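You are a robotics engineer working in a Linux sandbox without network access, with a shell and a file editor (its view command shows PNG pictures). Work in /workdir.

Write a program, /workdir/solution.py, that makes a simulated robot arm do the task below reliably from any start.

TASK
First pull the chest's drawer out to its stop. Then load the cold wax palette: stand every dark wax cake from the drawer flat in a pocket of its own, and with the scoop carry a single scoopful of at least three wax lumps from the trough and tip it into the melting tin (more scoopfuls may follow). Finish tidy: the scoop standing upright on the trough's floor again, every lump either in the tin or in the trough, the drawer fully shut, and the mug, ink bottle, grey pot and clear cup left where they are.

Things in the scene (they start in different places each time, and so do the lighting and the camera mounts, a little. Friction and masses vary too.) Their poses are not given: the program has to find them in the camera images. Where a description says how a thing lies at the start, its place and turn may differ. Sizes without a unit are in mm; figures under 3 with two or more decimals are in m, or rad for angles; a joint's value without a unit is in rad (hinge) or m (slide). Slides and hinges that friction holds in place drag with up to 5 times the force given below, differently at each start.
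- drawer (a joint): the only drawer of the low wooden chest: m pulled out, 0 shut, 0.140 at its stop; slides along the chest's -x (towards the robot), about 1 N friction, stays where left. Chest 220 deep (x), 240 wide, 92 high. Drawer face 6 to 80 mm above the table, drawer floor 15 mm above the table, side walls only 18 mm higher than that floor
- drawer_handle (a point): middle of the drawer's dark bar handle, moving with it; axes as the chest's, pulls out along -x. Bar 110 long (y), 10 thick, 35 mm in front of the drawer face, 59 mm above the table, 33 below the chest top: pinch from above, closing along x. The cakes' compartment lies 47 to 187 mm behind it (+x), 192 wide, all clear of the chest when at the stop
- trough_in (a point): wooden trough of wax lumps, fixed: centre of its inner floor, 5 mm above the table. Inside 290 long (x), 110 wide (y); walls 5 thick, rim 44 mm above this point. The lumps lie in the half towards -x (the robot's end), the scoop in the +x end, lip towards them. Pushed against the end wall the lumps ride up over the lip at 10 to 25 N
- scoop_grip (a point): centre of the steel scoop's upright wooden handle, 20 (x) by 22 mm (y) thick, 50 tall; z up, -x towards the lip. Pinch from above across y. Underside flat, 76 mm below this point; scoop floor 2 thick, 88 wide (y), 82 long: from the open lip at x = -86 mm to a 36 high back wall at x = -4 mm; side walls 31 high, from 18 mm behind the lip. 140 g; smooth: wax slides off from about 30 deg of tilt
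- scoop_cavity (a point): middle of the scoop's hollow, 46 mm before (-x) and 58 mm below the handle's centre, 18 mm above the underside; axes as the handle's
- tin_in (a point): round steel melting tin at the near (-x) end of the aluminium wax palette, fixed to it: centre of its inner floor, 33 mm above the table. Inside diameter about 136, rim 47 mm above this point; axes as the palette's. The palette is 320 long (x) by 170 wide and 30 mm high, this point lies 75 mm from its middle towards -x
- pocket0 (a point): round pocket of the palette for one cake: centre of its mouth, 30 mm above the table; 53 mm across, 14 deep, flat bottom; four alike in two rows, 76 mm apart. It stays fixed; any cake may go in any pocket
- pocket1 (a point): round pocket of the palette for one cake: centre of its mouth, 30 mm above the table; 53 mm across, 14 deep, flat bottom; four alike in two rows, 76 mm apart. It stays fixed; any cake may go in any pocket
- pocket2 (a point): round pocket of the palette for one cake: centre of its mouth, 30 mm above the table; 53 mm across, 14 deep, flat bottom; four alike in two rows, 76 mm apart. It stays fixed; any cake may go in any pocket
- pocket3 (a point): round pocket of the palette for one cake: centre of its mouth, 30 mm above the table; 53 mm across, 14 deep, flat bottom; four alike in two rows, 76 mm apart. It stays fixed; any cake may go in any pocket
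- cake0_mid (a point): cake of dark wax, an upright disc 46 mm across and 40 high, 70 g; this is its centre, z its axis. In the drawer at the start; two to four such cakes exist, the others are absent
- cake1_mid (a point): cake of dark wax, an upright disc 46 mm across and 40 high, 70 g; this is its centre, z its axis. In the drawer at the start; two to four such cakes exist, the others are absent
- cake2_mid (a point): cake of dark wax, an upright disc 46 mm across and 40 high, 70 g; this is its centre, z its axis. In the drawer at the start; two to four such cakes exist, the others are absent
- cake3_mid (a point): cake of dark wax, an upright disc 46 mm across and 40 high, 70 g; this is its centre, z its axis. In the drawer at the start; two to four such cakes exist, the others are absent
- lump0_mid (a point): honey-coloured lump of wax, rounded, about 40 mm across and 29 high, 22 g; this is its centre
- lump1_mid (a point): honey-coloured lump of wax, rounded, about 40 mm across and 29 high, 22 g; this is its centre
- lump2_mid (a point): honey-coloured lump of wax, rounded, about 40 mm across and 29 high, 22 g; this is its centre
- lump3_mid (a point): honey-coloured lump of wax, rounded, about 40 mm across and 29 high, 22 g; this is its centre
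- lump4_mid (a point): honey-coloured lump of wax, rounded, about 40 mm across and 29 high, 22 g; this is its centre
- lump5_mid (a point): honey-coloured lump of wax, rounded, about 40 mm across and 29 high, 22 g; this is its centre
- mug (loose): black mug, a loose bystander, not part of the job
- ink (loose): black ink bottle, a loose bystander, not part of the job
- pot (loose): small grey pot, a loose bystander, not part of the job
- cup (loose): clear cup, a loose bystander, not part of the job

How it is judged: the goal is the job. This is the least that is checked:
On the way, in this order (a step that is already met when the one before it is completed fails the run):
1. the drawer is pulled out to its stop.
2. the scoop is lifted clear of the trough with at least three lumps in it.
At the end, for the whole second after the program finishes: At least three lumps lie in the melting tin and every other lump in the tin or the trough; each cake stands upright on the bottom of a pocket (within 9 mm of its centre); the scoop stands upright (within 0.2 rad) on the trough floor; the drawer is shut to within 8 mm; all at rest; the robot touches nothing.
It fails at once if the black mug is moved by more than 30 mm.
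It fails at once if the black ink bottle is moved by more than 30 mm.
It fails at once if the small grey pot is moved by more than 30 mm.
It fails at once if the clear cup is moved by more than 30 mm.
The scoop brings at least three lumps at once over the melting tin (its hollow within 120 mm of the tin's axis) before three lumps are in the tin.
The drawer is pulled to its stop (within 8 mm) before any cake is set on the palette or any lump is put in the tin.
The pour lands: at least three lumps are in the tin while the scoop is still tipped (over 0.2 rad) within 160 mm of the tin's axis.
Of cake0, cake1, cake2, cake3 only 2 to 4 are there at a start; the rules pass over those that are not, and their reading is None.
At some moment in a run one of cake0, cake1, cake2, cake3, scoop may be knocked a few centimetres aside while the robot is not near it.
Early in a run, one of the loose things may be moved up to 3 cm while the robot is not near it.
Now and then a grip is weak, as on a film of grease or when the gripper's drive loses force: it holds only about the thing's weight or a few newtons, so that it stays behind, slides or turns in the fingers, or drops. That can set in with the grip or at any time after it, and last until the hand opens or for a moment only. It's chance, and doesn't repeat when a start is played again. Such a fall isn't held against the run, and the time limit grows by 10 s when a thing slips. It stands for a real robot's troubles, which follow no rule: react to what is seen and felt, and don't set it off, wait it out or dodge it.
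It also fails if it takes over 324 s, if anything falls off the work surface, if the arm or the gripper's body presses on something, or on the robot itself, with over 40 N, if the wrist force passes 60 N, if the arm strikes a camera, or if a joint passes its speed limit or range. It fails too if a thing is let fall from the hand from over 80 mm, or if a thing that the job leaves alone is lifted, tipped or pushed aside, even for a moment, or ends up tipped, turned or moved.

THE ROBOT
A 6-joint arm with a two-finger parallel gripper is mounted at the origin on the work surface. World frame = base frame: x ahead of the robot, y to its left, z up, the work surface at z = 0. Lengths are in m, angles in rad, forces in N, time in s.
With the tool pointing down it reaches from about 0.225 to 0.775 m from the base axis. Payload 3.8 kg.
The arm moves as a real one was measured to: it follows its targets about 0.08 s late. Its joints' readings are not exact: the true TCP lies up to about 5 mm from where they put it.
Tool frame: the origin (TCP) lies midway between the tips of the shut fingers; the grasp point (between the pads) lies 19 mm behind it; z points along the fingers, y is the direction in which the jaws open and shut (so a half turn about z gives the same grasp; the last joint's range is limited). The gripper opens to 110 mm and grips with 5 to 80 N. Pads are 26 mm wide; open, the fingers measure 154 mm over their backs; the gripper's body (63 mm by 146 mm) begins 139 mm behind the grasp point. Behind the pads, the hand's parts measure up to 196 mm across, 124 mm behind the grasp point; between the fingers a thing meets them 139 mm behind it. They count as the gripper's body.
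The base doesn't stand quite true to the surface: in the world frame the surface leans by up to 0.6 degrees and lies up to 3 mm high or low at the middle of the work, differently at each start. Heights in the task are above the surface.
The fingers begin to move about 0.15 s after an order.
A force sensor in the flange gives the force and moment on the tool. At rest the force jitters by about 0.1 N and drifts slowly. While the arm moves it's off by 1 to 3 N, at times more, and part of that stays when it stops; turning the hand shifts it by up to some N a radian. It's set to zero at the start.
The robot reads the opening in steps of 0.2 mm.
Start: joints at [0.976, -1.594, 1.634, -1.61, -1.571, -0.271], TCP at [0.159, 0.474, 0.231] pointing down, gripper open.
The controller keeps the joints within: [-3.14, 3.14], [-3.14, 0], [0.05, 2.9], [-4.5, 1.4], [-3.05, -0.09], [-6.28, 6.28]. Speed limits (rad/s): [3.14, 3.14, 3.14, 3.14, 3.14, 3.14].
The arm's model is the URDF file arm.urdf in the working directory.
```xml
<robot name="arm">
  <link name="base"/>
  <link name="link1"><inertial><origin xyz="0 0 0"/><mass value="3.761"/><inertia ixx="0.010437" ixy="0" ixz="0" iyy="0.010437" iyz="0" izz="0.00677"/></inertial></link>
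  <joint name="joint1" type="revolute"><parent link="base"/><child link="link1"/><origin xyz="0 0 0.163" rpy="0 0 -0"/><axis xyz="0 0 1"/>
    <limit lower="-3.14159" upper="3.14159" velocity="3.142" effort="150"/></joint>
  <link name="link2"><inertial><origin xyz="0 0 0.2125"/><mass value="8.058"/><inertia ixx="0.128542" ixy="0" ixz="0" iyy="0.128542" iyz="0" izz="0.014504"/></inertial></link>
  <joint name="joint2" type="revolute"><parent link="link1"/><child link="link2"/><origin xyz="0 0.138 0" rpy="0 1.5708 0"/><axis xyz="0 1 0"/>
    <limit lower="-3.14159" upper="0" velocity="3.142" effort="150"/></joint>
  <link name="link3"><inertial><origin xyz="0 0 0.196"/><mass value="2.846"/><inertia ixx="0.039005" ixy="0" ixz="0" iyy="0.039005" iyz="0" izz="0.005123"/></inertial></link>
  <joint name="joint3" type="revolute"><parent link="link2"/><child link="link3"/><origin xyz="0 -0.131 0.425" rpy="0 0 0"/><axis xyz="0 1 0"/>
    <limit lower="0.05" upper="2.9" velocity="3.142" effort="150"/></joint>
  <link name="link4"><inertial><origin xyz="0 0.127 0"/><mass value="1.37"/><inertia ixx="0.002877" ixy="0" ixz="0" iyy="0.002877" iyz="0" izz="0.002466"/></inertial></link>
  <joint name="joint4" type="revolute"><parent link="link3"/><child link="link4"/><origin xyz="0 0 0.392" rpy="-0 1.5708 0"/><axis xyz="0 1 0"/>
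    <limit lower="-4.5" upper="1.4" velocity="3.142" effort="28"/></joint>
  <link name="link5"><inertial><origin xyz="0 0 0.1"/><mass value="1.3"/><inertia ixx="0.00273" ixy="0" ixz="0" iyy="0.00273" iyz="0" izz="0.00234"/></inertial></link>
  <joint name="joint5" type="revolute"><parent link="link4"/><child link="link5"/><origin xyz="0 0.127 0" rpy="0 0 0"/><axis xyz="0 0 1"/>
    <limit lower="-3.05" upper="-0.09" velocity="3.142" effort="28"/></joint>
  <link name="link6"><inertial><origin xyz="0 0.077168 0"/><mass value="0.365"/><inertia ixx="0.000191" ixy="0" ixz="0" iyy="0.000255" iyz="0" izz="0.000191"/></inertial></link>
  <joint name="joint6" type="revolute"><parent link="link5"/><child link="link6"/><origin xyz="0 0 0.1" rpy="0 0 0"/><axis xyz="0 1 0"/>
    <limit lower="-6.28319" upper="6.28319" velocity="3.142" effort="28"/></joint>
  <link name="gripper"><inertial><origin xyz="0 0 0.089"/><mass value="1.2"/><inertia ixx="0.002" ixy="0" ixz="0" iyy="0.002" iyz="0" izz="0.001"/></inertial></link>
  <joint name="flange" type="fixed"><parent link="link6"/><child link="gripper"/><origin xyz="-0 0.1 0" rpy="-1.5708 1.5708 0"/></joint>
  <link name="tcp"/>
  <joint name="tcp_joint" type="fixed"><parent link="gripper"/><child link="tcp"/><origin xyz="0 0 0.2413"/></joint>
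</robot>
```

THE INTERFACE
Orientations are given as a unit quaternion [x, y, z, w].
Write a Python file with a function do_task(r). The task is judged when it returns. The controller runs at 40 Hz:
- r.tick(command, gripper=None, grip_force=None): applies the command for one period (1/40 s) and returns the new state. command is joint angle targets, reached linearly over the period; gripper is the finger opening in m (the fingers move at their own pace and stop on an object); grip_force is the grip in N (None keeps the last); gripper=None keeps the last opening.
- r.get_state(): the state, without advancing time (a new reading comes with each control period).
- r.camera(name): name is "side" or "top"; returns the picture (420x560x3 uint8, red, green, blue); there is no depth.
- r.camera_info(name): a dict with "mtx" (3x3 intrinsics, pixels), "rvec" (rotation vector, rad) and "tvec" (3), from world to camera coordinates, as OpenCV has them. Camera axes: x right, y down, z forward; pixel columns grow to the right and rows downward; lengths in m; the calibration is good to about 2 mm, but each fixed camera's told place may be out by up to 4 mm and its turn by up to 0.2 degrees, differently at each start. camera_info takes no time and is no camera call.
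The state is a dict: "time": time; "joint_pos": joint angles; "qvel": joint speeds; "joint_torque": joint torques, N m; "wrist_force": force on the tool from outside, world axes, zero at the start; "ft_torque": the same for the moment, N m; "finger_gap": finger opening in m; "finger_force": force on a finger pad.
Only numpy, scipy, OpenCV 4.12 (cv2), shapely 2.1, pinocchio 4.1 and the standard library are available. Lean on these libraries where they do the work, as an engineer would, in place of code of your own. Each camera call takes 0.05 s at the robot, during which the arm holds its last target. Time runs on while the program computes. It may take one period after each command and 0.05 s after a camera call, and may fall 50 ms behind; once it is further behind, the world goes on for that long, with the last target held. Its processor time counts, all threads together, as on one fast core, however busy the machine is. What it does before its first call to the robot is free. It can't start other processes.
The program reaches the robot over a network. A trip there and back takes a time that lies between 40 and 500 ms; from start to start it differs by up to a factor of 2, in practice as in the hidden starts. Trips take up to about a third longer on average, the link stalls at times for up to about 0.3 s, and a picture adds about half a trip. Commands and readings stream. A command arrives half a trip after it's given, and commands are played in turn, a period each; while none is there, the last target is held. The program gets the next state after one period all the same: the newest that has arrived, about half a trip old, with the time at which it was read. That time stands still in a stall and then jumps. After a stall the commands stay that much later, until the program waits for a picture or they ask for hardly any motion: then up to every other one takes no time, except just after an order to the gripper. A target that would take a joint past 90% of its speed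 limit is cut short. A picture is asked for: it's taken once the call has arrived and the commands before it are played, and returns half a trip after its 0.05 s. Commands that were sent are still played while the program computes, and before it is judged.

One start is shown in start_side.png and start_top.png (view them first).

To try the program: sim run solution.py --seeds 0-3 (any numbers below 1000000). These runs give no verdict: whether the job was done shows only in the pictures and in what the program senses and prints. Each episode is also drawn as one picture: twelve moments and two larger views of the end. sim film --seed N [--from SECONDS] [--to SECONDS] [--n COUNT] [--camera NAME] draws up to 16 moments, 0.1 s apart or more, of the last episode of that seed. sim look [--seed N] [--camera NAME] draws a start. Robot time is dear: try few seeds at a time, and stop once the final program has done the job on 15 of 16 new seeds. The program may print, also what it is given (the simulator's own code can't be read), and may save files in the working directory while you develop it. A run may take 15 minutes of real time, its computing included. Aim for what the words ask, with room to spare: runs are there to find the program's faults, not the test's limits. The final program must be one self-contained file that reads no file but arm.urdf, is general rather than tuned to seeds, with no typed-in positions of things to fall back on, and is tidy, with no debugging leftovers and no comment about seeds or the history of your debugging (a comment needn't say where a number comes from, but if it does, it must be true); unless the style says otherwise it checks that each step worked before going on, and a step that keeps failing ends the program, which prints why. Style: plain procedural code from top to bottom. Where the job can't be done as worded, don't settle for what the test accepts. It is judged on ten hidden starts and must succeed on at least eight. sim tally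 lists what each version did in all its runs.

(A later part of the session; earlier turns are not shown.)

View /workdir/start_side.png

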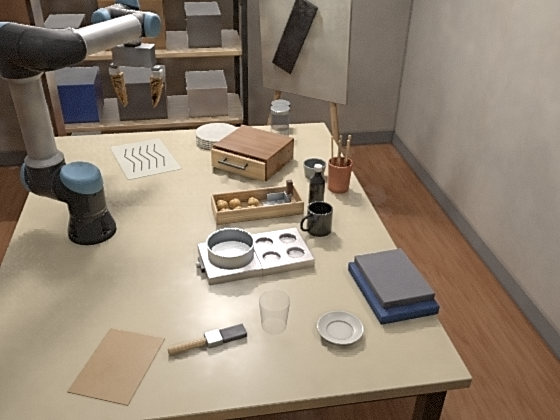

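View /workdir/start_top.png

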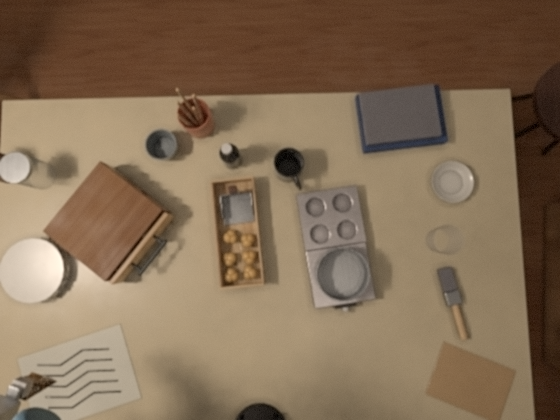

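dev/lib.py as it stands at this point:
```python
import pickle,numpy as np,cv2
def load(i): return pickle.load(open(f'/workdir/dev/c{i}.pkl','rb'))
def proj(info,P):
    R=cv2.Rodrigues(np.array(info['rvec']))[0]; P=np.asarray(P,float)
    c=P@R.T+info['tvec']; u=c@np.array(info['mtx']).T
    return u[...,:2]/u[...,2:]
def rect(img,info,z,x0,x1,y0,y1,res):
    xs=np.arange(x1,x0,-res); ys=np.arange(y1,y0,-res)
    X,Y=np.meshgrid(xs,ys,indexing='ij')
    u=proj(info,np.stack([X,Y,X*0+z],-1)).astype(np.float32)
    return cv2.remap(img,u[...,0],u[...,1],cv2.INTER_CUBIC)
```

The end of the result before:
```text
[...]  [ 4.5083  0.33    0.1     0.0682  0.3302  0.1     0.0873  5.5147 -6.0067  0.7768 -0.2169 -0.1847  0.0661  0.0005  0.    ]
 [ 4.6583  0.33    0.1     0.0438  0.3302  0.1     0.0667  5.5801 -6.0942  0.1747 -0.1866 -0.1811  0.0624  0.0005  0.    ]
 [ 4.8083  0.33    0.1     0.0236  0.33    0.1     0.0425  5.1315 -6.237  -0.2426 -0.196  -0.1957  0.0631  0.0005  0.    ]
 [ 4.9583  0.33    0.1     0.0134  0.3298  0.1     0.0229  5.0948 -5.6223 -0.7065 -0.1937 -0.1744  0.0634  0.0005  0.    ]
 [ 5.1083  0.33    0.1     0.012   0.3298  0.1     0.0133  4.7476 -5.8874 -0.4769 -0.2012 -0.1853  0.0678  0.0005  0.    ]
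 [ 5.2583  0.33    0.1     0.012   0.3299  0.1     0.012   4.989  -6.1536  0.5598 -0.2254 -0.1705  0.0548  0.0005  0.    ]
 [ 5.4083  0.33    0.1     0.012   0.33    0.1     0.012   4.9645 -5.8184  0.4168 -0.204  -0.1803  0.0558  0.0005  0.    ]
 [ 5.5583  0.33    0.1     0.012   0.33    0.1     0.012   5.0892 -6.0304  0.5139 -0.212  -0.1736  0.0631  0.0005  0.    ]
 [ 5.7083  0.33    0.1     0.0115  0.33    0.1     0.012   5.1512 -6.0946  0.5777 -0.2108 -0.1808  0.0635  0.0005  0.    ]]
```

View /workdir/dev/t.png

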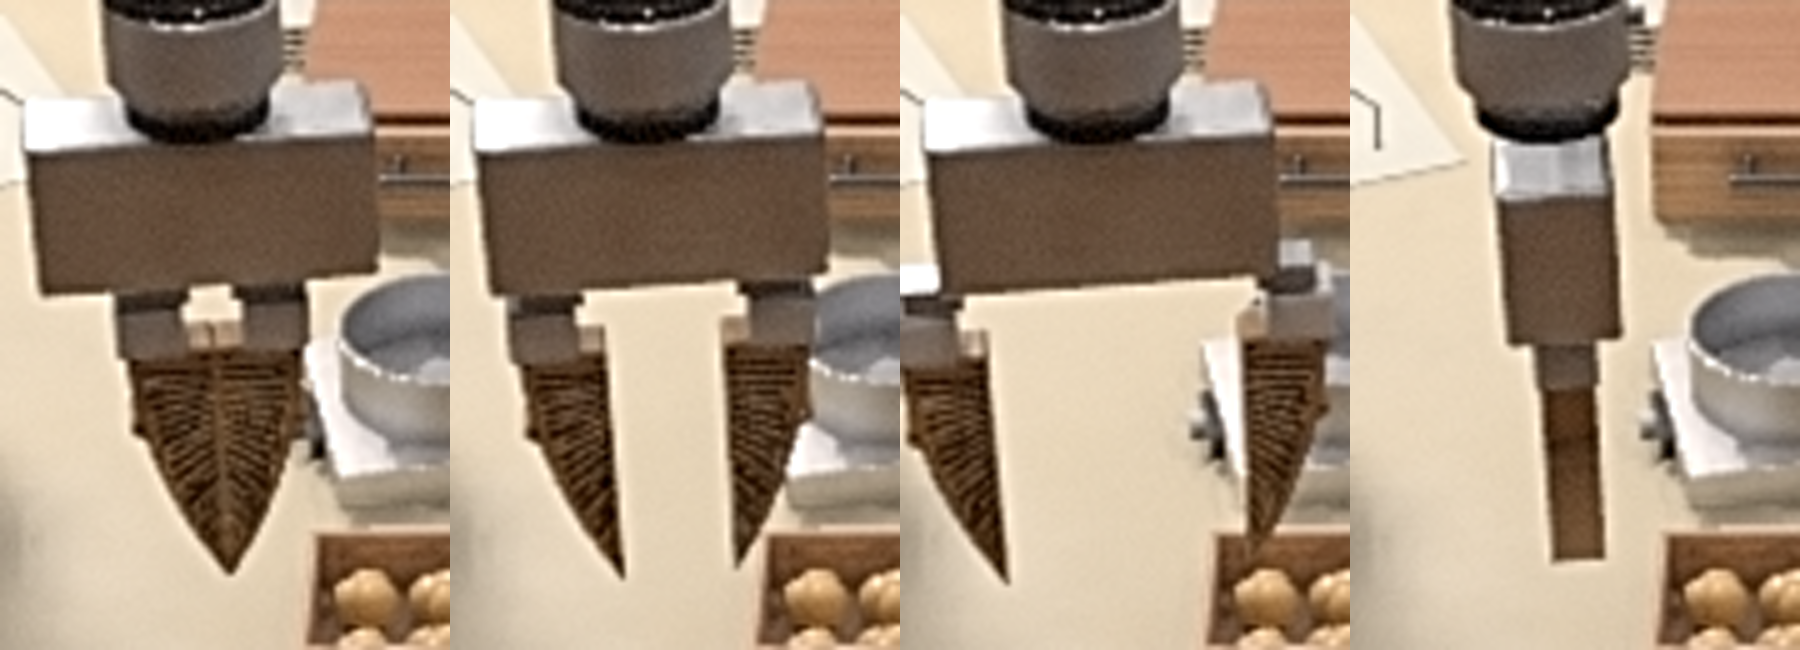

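```bash
cd /workdir; python3 -c "
import sys;sys.path.insert(0,'dev')
from lib import *
I=[]
for i in (0,5,8,13,18,22):
  d=load(i); im=rect(np.mean(d['top'],0).astype(np.float32),d['top_info'],0.03,0.15,0.9,-0.6,0.65,0.0025)
  L=np.log(np.maximum(im,0)+8); L-=np.median(L.reshape(-1,3),0)
  a=L[...,0]-L[...,1]; b=L[...,2]-L[...,1]; l=L.mean(-1)
  f=lambda x,s: np.repeat(np.clip(128+x*s,0,255)[...,None],3,-1)
  I.append(np.hstack([im,f(a,400),f(b,400),f(l,100)]))
cv2.imwrite('dev/t.png',np.clip(np.vstack(I),0,255).astype(np.uint8)[...,::-1])
"
```

View /workdir/dev/t.png

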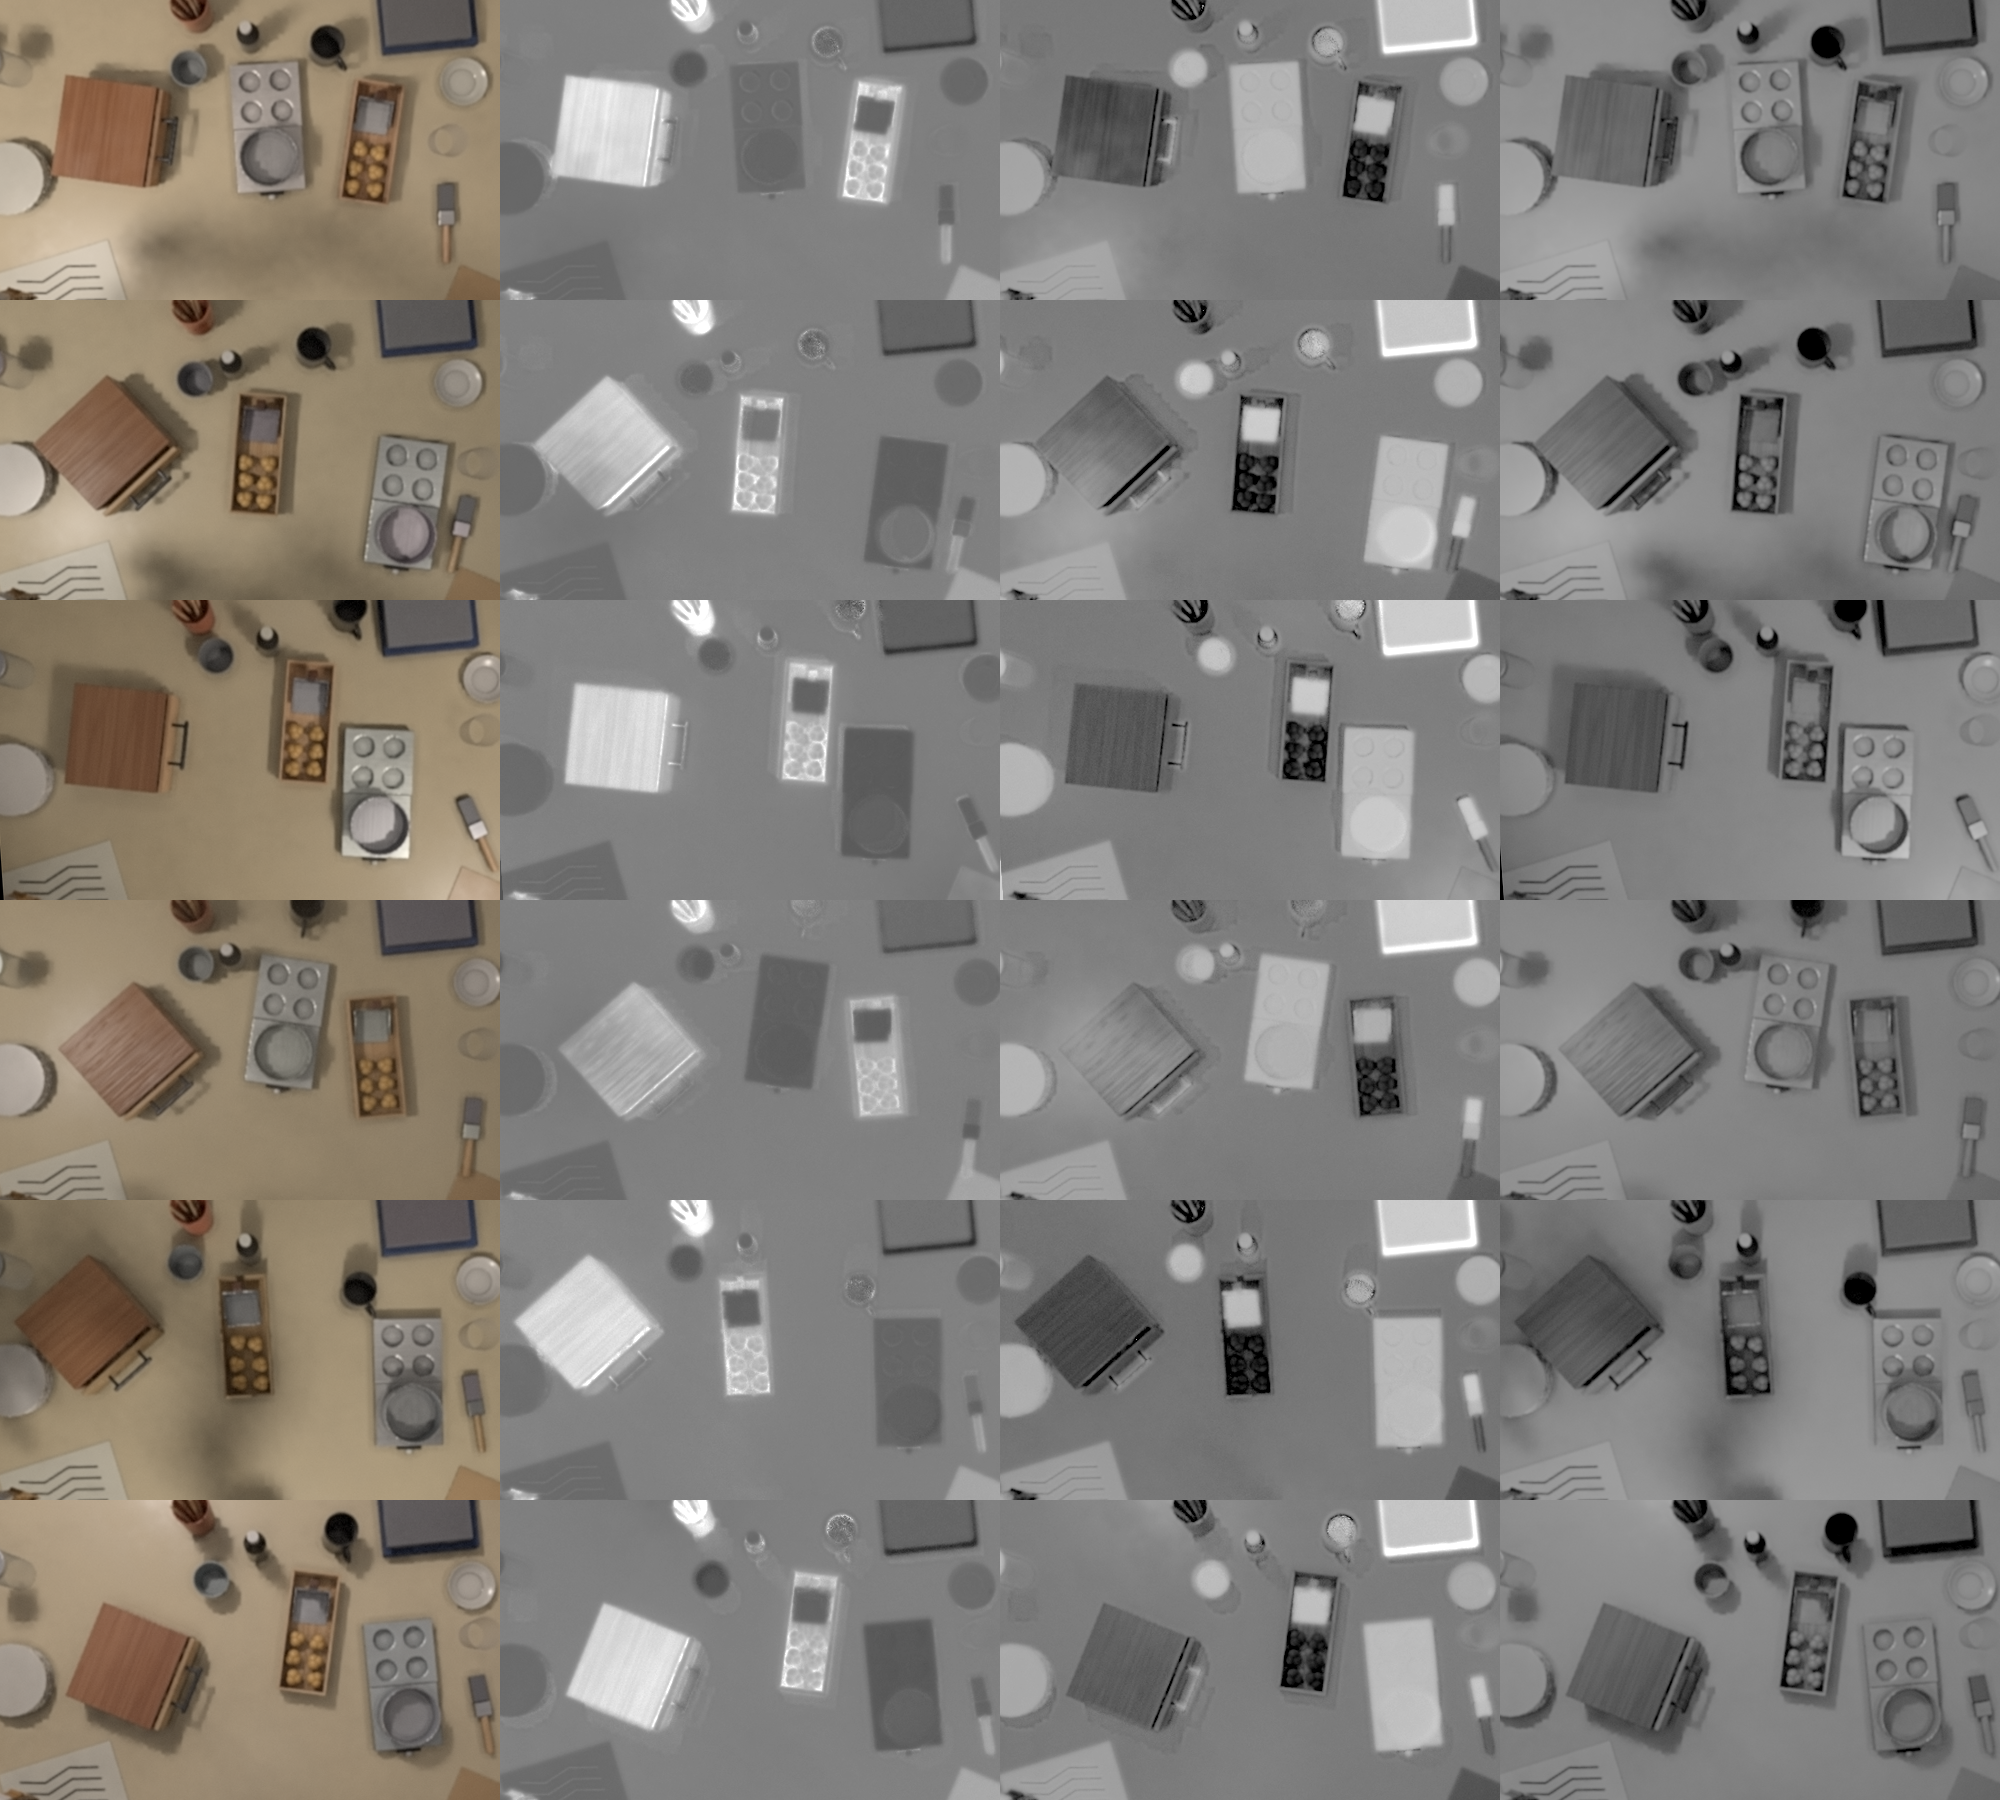

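```bash
cd /workdir; cat > dev/vis.py <<'E'
import cv2
import numpy as np
from scipy import ndimage, optimize

def rot2(a):
    return np.array([[np.cos(a), -np.sin(a)], [np.sin(a), np.cos(a)]])

def to_world(frame, xy):
    return np.asarray(xy) @ rot2(frame[2]).T + frame[:2]

def to_local(frame, xy):
    return (np.asarray(xy) - frame[:2]) @ rot2(frame[2])

def project(view, xy, z):
    xy = np.asarray(xy)
    P = view["P"]
    h = xy @ P[:, :2].T + np.asarray(z)[..., None] * P[:, 2] + P[:, 3]
    return h[..., :2] / h[..., 2:]

def sample(view, channel, xy, z):
    uv = project(view, xy, z)
    return ndimage.map_coordinates(view[channel], [uv[..., 1], uv[..., 0]], order=1, mode="nearest")

def grid(x0, x1, y0, y1, step):
    return np.stack(np.meshgrid(np.arange(x0, x1 + 1e-9, step), np.arange(y0, y1 + 1e-9, step), indexing="ij"), -1)

WORK = (0.15, 0.85, -0.62, 0.62)

def make_view(image, info):
    R = cv2.Rodrigues(np.asarray(info["rvec"], float))[0]
    t = np.ravel(info["tvec"])
    view = {"P": np.asarray(info["mtx"]) @ np.c_[R, t], "eye": -R.T @ t}
    uv = project(view, grid(*WORK, 0.02), 0.0).reshape(-1, 2).round().astype(int)
    uv = np.clip(uv, 0, [image.shape[1] - 1, image.shape[0] - 1])
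    rgb = (image / np.median(image[uv[:, 1], uv[:, 0]], axis=0)).astype(np.float32)
    red, green, blue = cv2.split(rgb)
    light = (red + green + blue) / 3
    view.update(rgb=rgb, light=light, red=red - green, blue=blue - green,
                redness=(red - green) / (light + 0.1), blueness=(blue - green) / (light + 0.1))
    return view

def box_outline(x0, x1, y0, y1, step=0.005):
    xs, ys = np.arange(x0 + step, x1 - step / 2, step), np.arange(y0 + step, y1 - step / 2, step)
    rows = [(x, y, 0, n) for y, n in ((y0, -1), (y1, 1)) for x in xs]
    rows += [(x, y, n, 0) for x, n in ((x0, -1), (x1, 1)) for y in ys]
    rows = np.array(rows)
    return rows[:, :2], rows[:, 2:]

def find_box(view, channel, level, size, z):
    step = 0.005
    cells = grid(*WORK, step)
    mask = (sample(view, channel, cells, z) > level).astype(np.float32)
    half = int(np.hypot(*size) / 2 / step) + 4
    offsets = grid(-half * step, half * step, -half * step, half * step, step)
    best = (-1.0, None)
    for yaw in np.arange(-np.pi / 2, np.pi / 2, 0.06):
        out = (np.abs(offsets @ rot2(yaw)) - np.array(size) / 2).max(-1)
        inside, ring = out < 0, (out > 0.004) & (out < 0.02)
        kernel = (inside / inside.sum() - ring / ring.sum()).astype(np.float32)
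        score = cv2.filter2D(mask, -1, kernel, borderType=cv2.BORDER_CONSTANT)
        at = np.unravel_index(score.argmax(), score.shape)
        if score[at] > best[0]:
            best = (score[at], np.r_[cells[at], yaw])
    return best

def fit_outline(view, channel, frame, points, normals, z):
    def cost(change, reach):
        f = frame + change * [1, 1, 10]
        inner, outer = sample(view, channel, to_world(f, [points - reach * normals, points + reach * normals]), z)
        return np.mean(outer - inner)
    change = np.zeros(3)
    for reach in (0.006, 0.0025):
        simplex = change + np.vstack([np.zeros(3), np.eye(3) * reach / 2])
        fit = optimize.minimize(cost, change, args=(reach,), method="Nelder-Mead",
                                options={"initial_simplex": simplex, "xatol": 5e-5, "fatol": 1.0})
        change = fit.x
    return frame + change * [1, 1, 10], -fit.fun
E
cat > dev/t1.py <<'E'
import sys,time;sys.path.insert(0,'dev')
from lib import *
from vis import *
np.set_printoptions(precision=4,suppress=True,linewidth=200)
acc={k:[] for k in 'cpt'}; out={}
for i in range(24):
    d=load(i); t=time.time(); v=make_view(np.mean(d['top'],0),d['top_info']); vs=make_view(np.mean(d['side'],0),d['side_info'])
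    sc,c=find_box(v,'redness',0.2,(0.23,0.23),0.092)
    c[2]=(c[2]-0.3)%(np.pi/2)+0.3
    p,n=box_outline(-.11,.11,-.12,.12); k=n[:,0]>=0
    c,ec=fit_outline(v,'red',c,p[k],n[k],0.092)
    sp,p=find_box(v,'blueness',0.08,(0.32,0.17),0.03); p,ep=fit_outline(v,'blue',p,*box_outline(-.16,.16,-.085,.085),0.03)
    st,tr=find_box(v,'redness',0.1,(0.30,0.12),0.049); tr,et=fit_outline(v,'red',tr,*box_outline(-.15,.15,-.06,.06),0.049)
    print(i,c,p,tr,np.array([sc,sp,st,ec,ep,et]),round(time.time()-t,2))
    out[i]=(c,p,tr)
    for key,f,z,ext in (('c',c,0.059,(-.2,.14,-.15,.15)),('p',p,0.03,(-.18,.18,-.1,.1)),('t',tr,0.049,(-.18,.18,-.08,.08))):
        uv=project(v,to_world(f,grid(*ext,0.0005)),z).astype(np.float32)
        acc[key].append(cv2.remap(v['rgb'],uv[...,0],uv[...,1],cv2.INTER_CUBIC))
pickle.dump(out,open('dev/fix.pkl','wb'))
m=[np.mean(acc[k],0)*150 for k in 'cpt']; m[0]=np.pad(m[0],((0,40),(0,0),(0,0)))
cv2.imwrite('dev/t.png',np.clip(np.hstack(m),0,255).astype(np.uint8)[...,::-1])
s=np.vstack([np.hstack([a[:240:2,::2] for a in acc['c'][j*6:j*6+6]]) for j in range(4)])*150
s2=np.vstack([np.hstack([a[::2,::2] for a in acc['t'][j*12:j*12+12]]) for j in range(2)])*150
cv2.imwrite('dev/s.png',np.clip(np.vstack([np.pad(s,((0,0),(0,s2.shape[1]-s.shape[1]),(0,0))),s2]),0,255).astype(np.uint8)[...,::-1])
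pm=m[1].mean(-1); 
for y in (124,276): print([(int(x),int(pm[x,y])) for x in range(360,690,4)])
for x in (440,592): print([(int(y),int(pm[x,y])) for y in range(20,380,4)])
print([(x,int(m[0].mean(-1)[x,250:350].mean())) for x in range(40,200,4)])
E
python3 dev/t1.py
```

View /workdir/dev/t.png

View /workdir/dev/s.png

```text
0 [0.5694 0.3645 1.4373] [ 0.5826 -0.0183  0.0589] [ 0.5496 -0.276  -0.0931] [0.8893 0.9656 0.688  0.0779 0.0841 0.0264] 0.39
1 [0.4921 0.3597 1.4637] [ 0.5592 -0.0475 -0.033 ] [ 0.4773 -0.2703  0.0134] [0.954  0.9499 0.6101 0.0715 0.0598 0.0236] 0.37
2 [0.4983 0.3212 1.1717] [ 0.5229 -0.0813 -0.1303] [ 0.463  -0.2897 -0.0939] [0.5608 0.9628 0.6386 0.0796 0.0639 0.0258] 0.38
3 [ 0.4013 -0.2762  0.6531] [ 0.5652 -0.0476 -0.0965] [ 0.4682 -0.2565  0.0068] [0.0876 0.9676 0.6745 0.0057 0.0727 0.0286] 0.37
4 [0.5143 0.3047 1.1826] [ 0.5064 -0.079  -0.0945] [ 0.4973 -0.2841 -0.0104] [0.9168 0.9688 0.6863 0.0537 0.0924 0.0469] 0.37
5 [0.5412 0.3713 0.7542] [ 0.3931 -0.3636 -0.1342] [ 0.5662  0.4424 -0.8126] [0.1713 0.97   0.6383 0.0484 0.0909 0.0256] 0.37
6 [0.4873 0.3874 1.5764] [ 0.4816 -0.2307 -0.0432] [ 0.4224  0.3692 -1.5593] [0.9135 0.964  0.6049 0.0625 0.0831 0.0331] 0.37
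7 [0.5702 0.3302 0.9019] [ 0.502  -0.1124  0.0965] [ 0.4771 -0.3723 -0.0611] [0.8996 0.9694 0.6931 0.061  0.0748 0.0279] 0.36
8 [0.5537 0.34   1.4654] [ 0.4174 -0.2921 -0.032 ] [ 0.5993 -0.1117 -0.0734] [0.9015 0.9834 0.6258 0.0542 0.1129 0.0312] 0.36
9 [ 0.5205 -0.115   0.6822] [ 0.4901 -0.2877  0.1095] [ 0.6066 -0.0842 -0.1191] [0.1057 0.9633 0.6407 0.0084 0.0846 0.0346] 0.38
10 [0.5935 0.3432 0.9981] [ 0.5872 -0.0514  0.0899] [ 0.461  -0.3024 -0.0502] [0.9195 0.9675 0.6632 0.0656 0.0711 0.0267] 0.37
11 [0.5914 0.3589 0.8341] [ 0.4115 -0.2757 -0.0984] [0.5775 0.0183 0.0031] [0.9164 0.9681 0.6572 0.0536 0.0943 0.0357] 0.36
12 [0.5591 0.3916 0.7298] [ 0.598   0.0212 -0.102 ] [ 0.4596 -0.3665  0.0068] [0.9433 0.9574 0.7054 0.0469 0.0773 0.028 ] 0.37
13 [0.7799 0.2198 0.2758] [ 0.5959 -0.0655 -0.1413] [ 0.5082 -0.2919  0.0966] [0.0271 0.9714 0.6089 0.0093 0.0723 0.0209] 0.38
14 [0.5083 0.3008 0.9991] [ 0.4009 -0.336   0.0691] [ 0.5123 -0.1341 -0.1233] [0.7283 0.9837 0.6171 0.0526 0.0754 0.0247] 0.37
15 [0.63   0.3635 0.8207] [ 0.5581 -0.2033 -0.0452] [0.6787 0.3316 0.8245] [0.8845 0.9737 0.5796 0.0519 0.0892 0.0181] 0.37
16 [0.5668 0.3658 0.9691] [ 0.544  -0.0319  0.1046] [0.6226 0.3423 0.9789] [0.9611 0.971  0.6018 0.0593 0.0761 0.0227] 0.38
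17 [0.7577 0.1764 0.777 ] [ 0.5373 -0.19    0.0201] [0.5819 0.0499 0.0229] [0.0643 0.9662 0.6011 0.01   0.0713 0.024 ] 0.38
18 [0.5901 0.4186 0.7366] [ 0.4449 -0.3719  0.0297] [ 0.618   0.4913 -0.8403] [0.9412 0.9452 0.5993 0.042  0.0715 0.017 ] 0.37
19 [0.5423 0.3008 0.7187] [ 0.4386 -0.3625  0.0138] [ 0.5644 -0.0907 -0.0139] [0.9287 0.928  0.6369 0.0488 0.1199 0.0292] 0.37
20 [0.5827 0.3799 1.5156] [ 0.4694 -0.2958  0.141 ] [ 0.5524  0.0198 -0.0705] [0.9325 0.9696 0.6079 0.0557 0.0803 0.0242] 0.37
21 [0.4981 0.326  0.9979] [ 0.4656 -0.3064 -0.1083] [ 0.528   0.3847 -0.5754] [0.8282 0.9657 0.5699 0.0563 0.0633 0.0205] 0.37
22 [0.4858 0.3109 1.1813] [ 0.4391 -0.3573  0.0895] [ 0.5758 -0.1275 -0.1254] [0.9264 0.9675 0.5761 0.066  0.0684 0.0281] 0.36
23 [0.6526 0.2793 0.5456] [ 0.5103 -0.1004 -0.083 ] [ 0.7055  0.3188 -1.02  ] [0.5712 0.9825 0.5786 0.0526 0.1037 0.0194] 0.36
[(360, 132), (364, 139), (368, 148), (372, 154), (376, 155), (380, 151), (384, 140), (388, 127), (392, 121), (396, 124), (400, 134), (404, 143), (408, 149), (412, 152), (416, 155), (420, 158), (424, 162), (428, 167), (432, 170), (436, 171), (440, 172), (444, 173), (448, 172), (452, 170), (456, 166), (460, 163), (464, 160), (468, 156), (472, 151), (476, 145), (480, 136), (484, 128), (488, 128), (492, 138), (496, 154), (500, 167), (504, 173), (508, 174), (512, 174), (516, 174), (520, 174), (524, 175), (528, 174), (532, 168), (536, 154), (540, 137), (544, 127), (548, 128), (552, 136), (556, 145), (560, 152), (564, 157), (568, 161), (572, 164), (576, 167), (580, 170), (584, 172), (588, 174), (592, 174), (596, 173), (600, 172), (604, 169), (608, 165), (612, 161), (616, 158), (620, 153), (624, 148), (628, 141), (632, 133), (636, 127), (640, 129), (644, 142), (648, 157), (652, 167), (656, 172), (660, 174), (664, 174), (668, 173), (672, 168), (676, 155), (680, 140), (684, 128), (688, 125)]
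[(360, 125), (364, 133), (368, 144), (372, 151), (376, 152), (380, 149), (384, 140), (388, 128), (392, 121), (396, 123), (400, 131), (404, 138), (408, 143), (412, 145), (416, 148), (420, 153), (424, 158), (428, 163), (432, 167), (436, 170), (440, 171), (444, 171), (448, 170), (452, 168), (456, 165), (460, 161), (464, 158), (468, 154), (472, 149), (476, 142), (480, 133), (484, 126), (488, 126), (492, 137), (496, 153), (500, 165), (504, 171), (508, 172), (512, 171), (516, 170), (520, 171), (524, 171), (528, 171), (532, 165), (536, 152), (540, 135), (544, 124), (548, 124), (552, 133), (556, 143), (560, 150), (564, 154), (568, 157), (572, 160), (576, 164), (580, 167), (584, 170), (588, 171), (592, 172), (596, 172), (600, 170), (604, 167), (608, 163), (612, 159), (616, 155), (620, 151), (624, 146), (628, 139), (632, 130), (636, 123), (640, 125), (644, 138), (648, 155), (652, 167), (656, 171), (660, 172), (664, 172), (668, 172), (672, 167), (676, 155), (680, 140), (684, 127), (688, 122)]
[(20, 129), (24, 134), (28, 148), (32, 163), (36, 173), (40, 176), (44, 176), (48, 176), (52, 176), (56, 176), (60, 176), (64, 172), (68, 158), (72, 136), (76, 120), (80, 120), (84, 131), (88, 142), (92, 150), (96, 155), (100, 158), (104, 161), (108, 165), (112, 169), (116, 172), (120, 173), (124, 172), (128, 172), (132, 170), (136, 167), (140, 164), (144, 159), (148, 155), (152, 150), (156, 145), (160, 139), (164, 131), (168, 123), (172, 122), (176, 133), (180, 150), (184, 165), (188, 171), (192, 172), (196, 171), (200, 171), (204, 171), (208, 172), (212, 172), (216, 168), (220, 154), (224, 133), (228, 118), (232, 119), (236, 129), (240, 140), (244, 147), (248, 152), (252, 155), (256, 158), (260, 162), (264, 166), (268, 169), (272, 170), (276, 171), (280, 171), (284, 169), (288, 167), (292, 164), (296, 160), (300, 156), (304, 152), (308, 147), (312, 139), (316, 131), (320, 122), (324, 120), (328, 130), (332, 149), (336, 163), (340, 169), (344, 170), (348, 170), (352, 170), (356, 170), (360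, 169), (364, 165), (368, 153), (372, 136), (376, 123)]
[(20, 127), (24, 133), (28, 145), (32, 160), (36, 171), (40, 175), (44, 176), (48, 176), (52, 176), (56, 176), (60, 176), (64, 171), (68, 158), (72, 139), (76, 124), (80, 124), (84, 133), (88, 143), (92, 151), (96, 156), (100, 158), (104, 161), (108, 165), (112, 169), (116, 172), (120, 173), (124, 174), (128, 174), (132, 172), (136, 170), (140, 167), (144, 163), (148, 160), (152, 157), (156, 152), (160, 145), (164, 136), (168, 128), (172, 126), (176, 135), (180, 152), (184, 166), (188, 173), (192, 174), (196, 174), (200, 174), (204, 174), (208, 174), (212, 173), (216, 168), (220, 155), (224, 139), (228, 127), (232, 126), (236, 134), (240, 143), (244, 150), (248, 155), (252, 158), (256, 160), (260, 164), (264, 168), (268, 170), (272, 172), (276, 172), (280, 171), (284, 170), (288, 167), (292, 163), (296, 160), (300, 156), (304, 152), (308, 147), (312, 139), (316, 131), (320, 122), (324, 119), (328, 129), (332, 146), (336, 161), (340, 168), (344, 170), (348, 170), (352, 169), (356, 169), (360, 168), (364, 163), (368, 152), (372, 135), (376, 122)]
[(40, 135), (44, 134), (48, 134), (52, 132), (56, 127), (60, 120), (64, 110), (68, 100), (72, 92), (76, 86), (80, 85), (84, 87), (88, 91), (92, 95), (96, 100), (100, 103), (104, 105), (108, 104), (112, 101), (116, 99), (120, 97), (124, 95), (128, 95), (132, 95), (136, 97), (140, 99), (144, 102), (148, 106), (152, 111), (156, 116), (160, 120), (164, 123), (168, 122), (172, 116), (176, 106), (180, 94), (184, 81), (188, 71), (192, 66), (196, 70)]
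```

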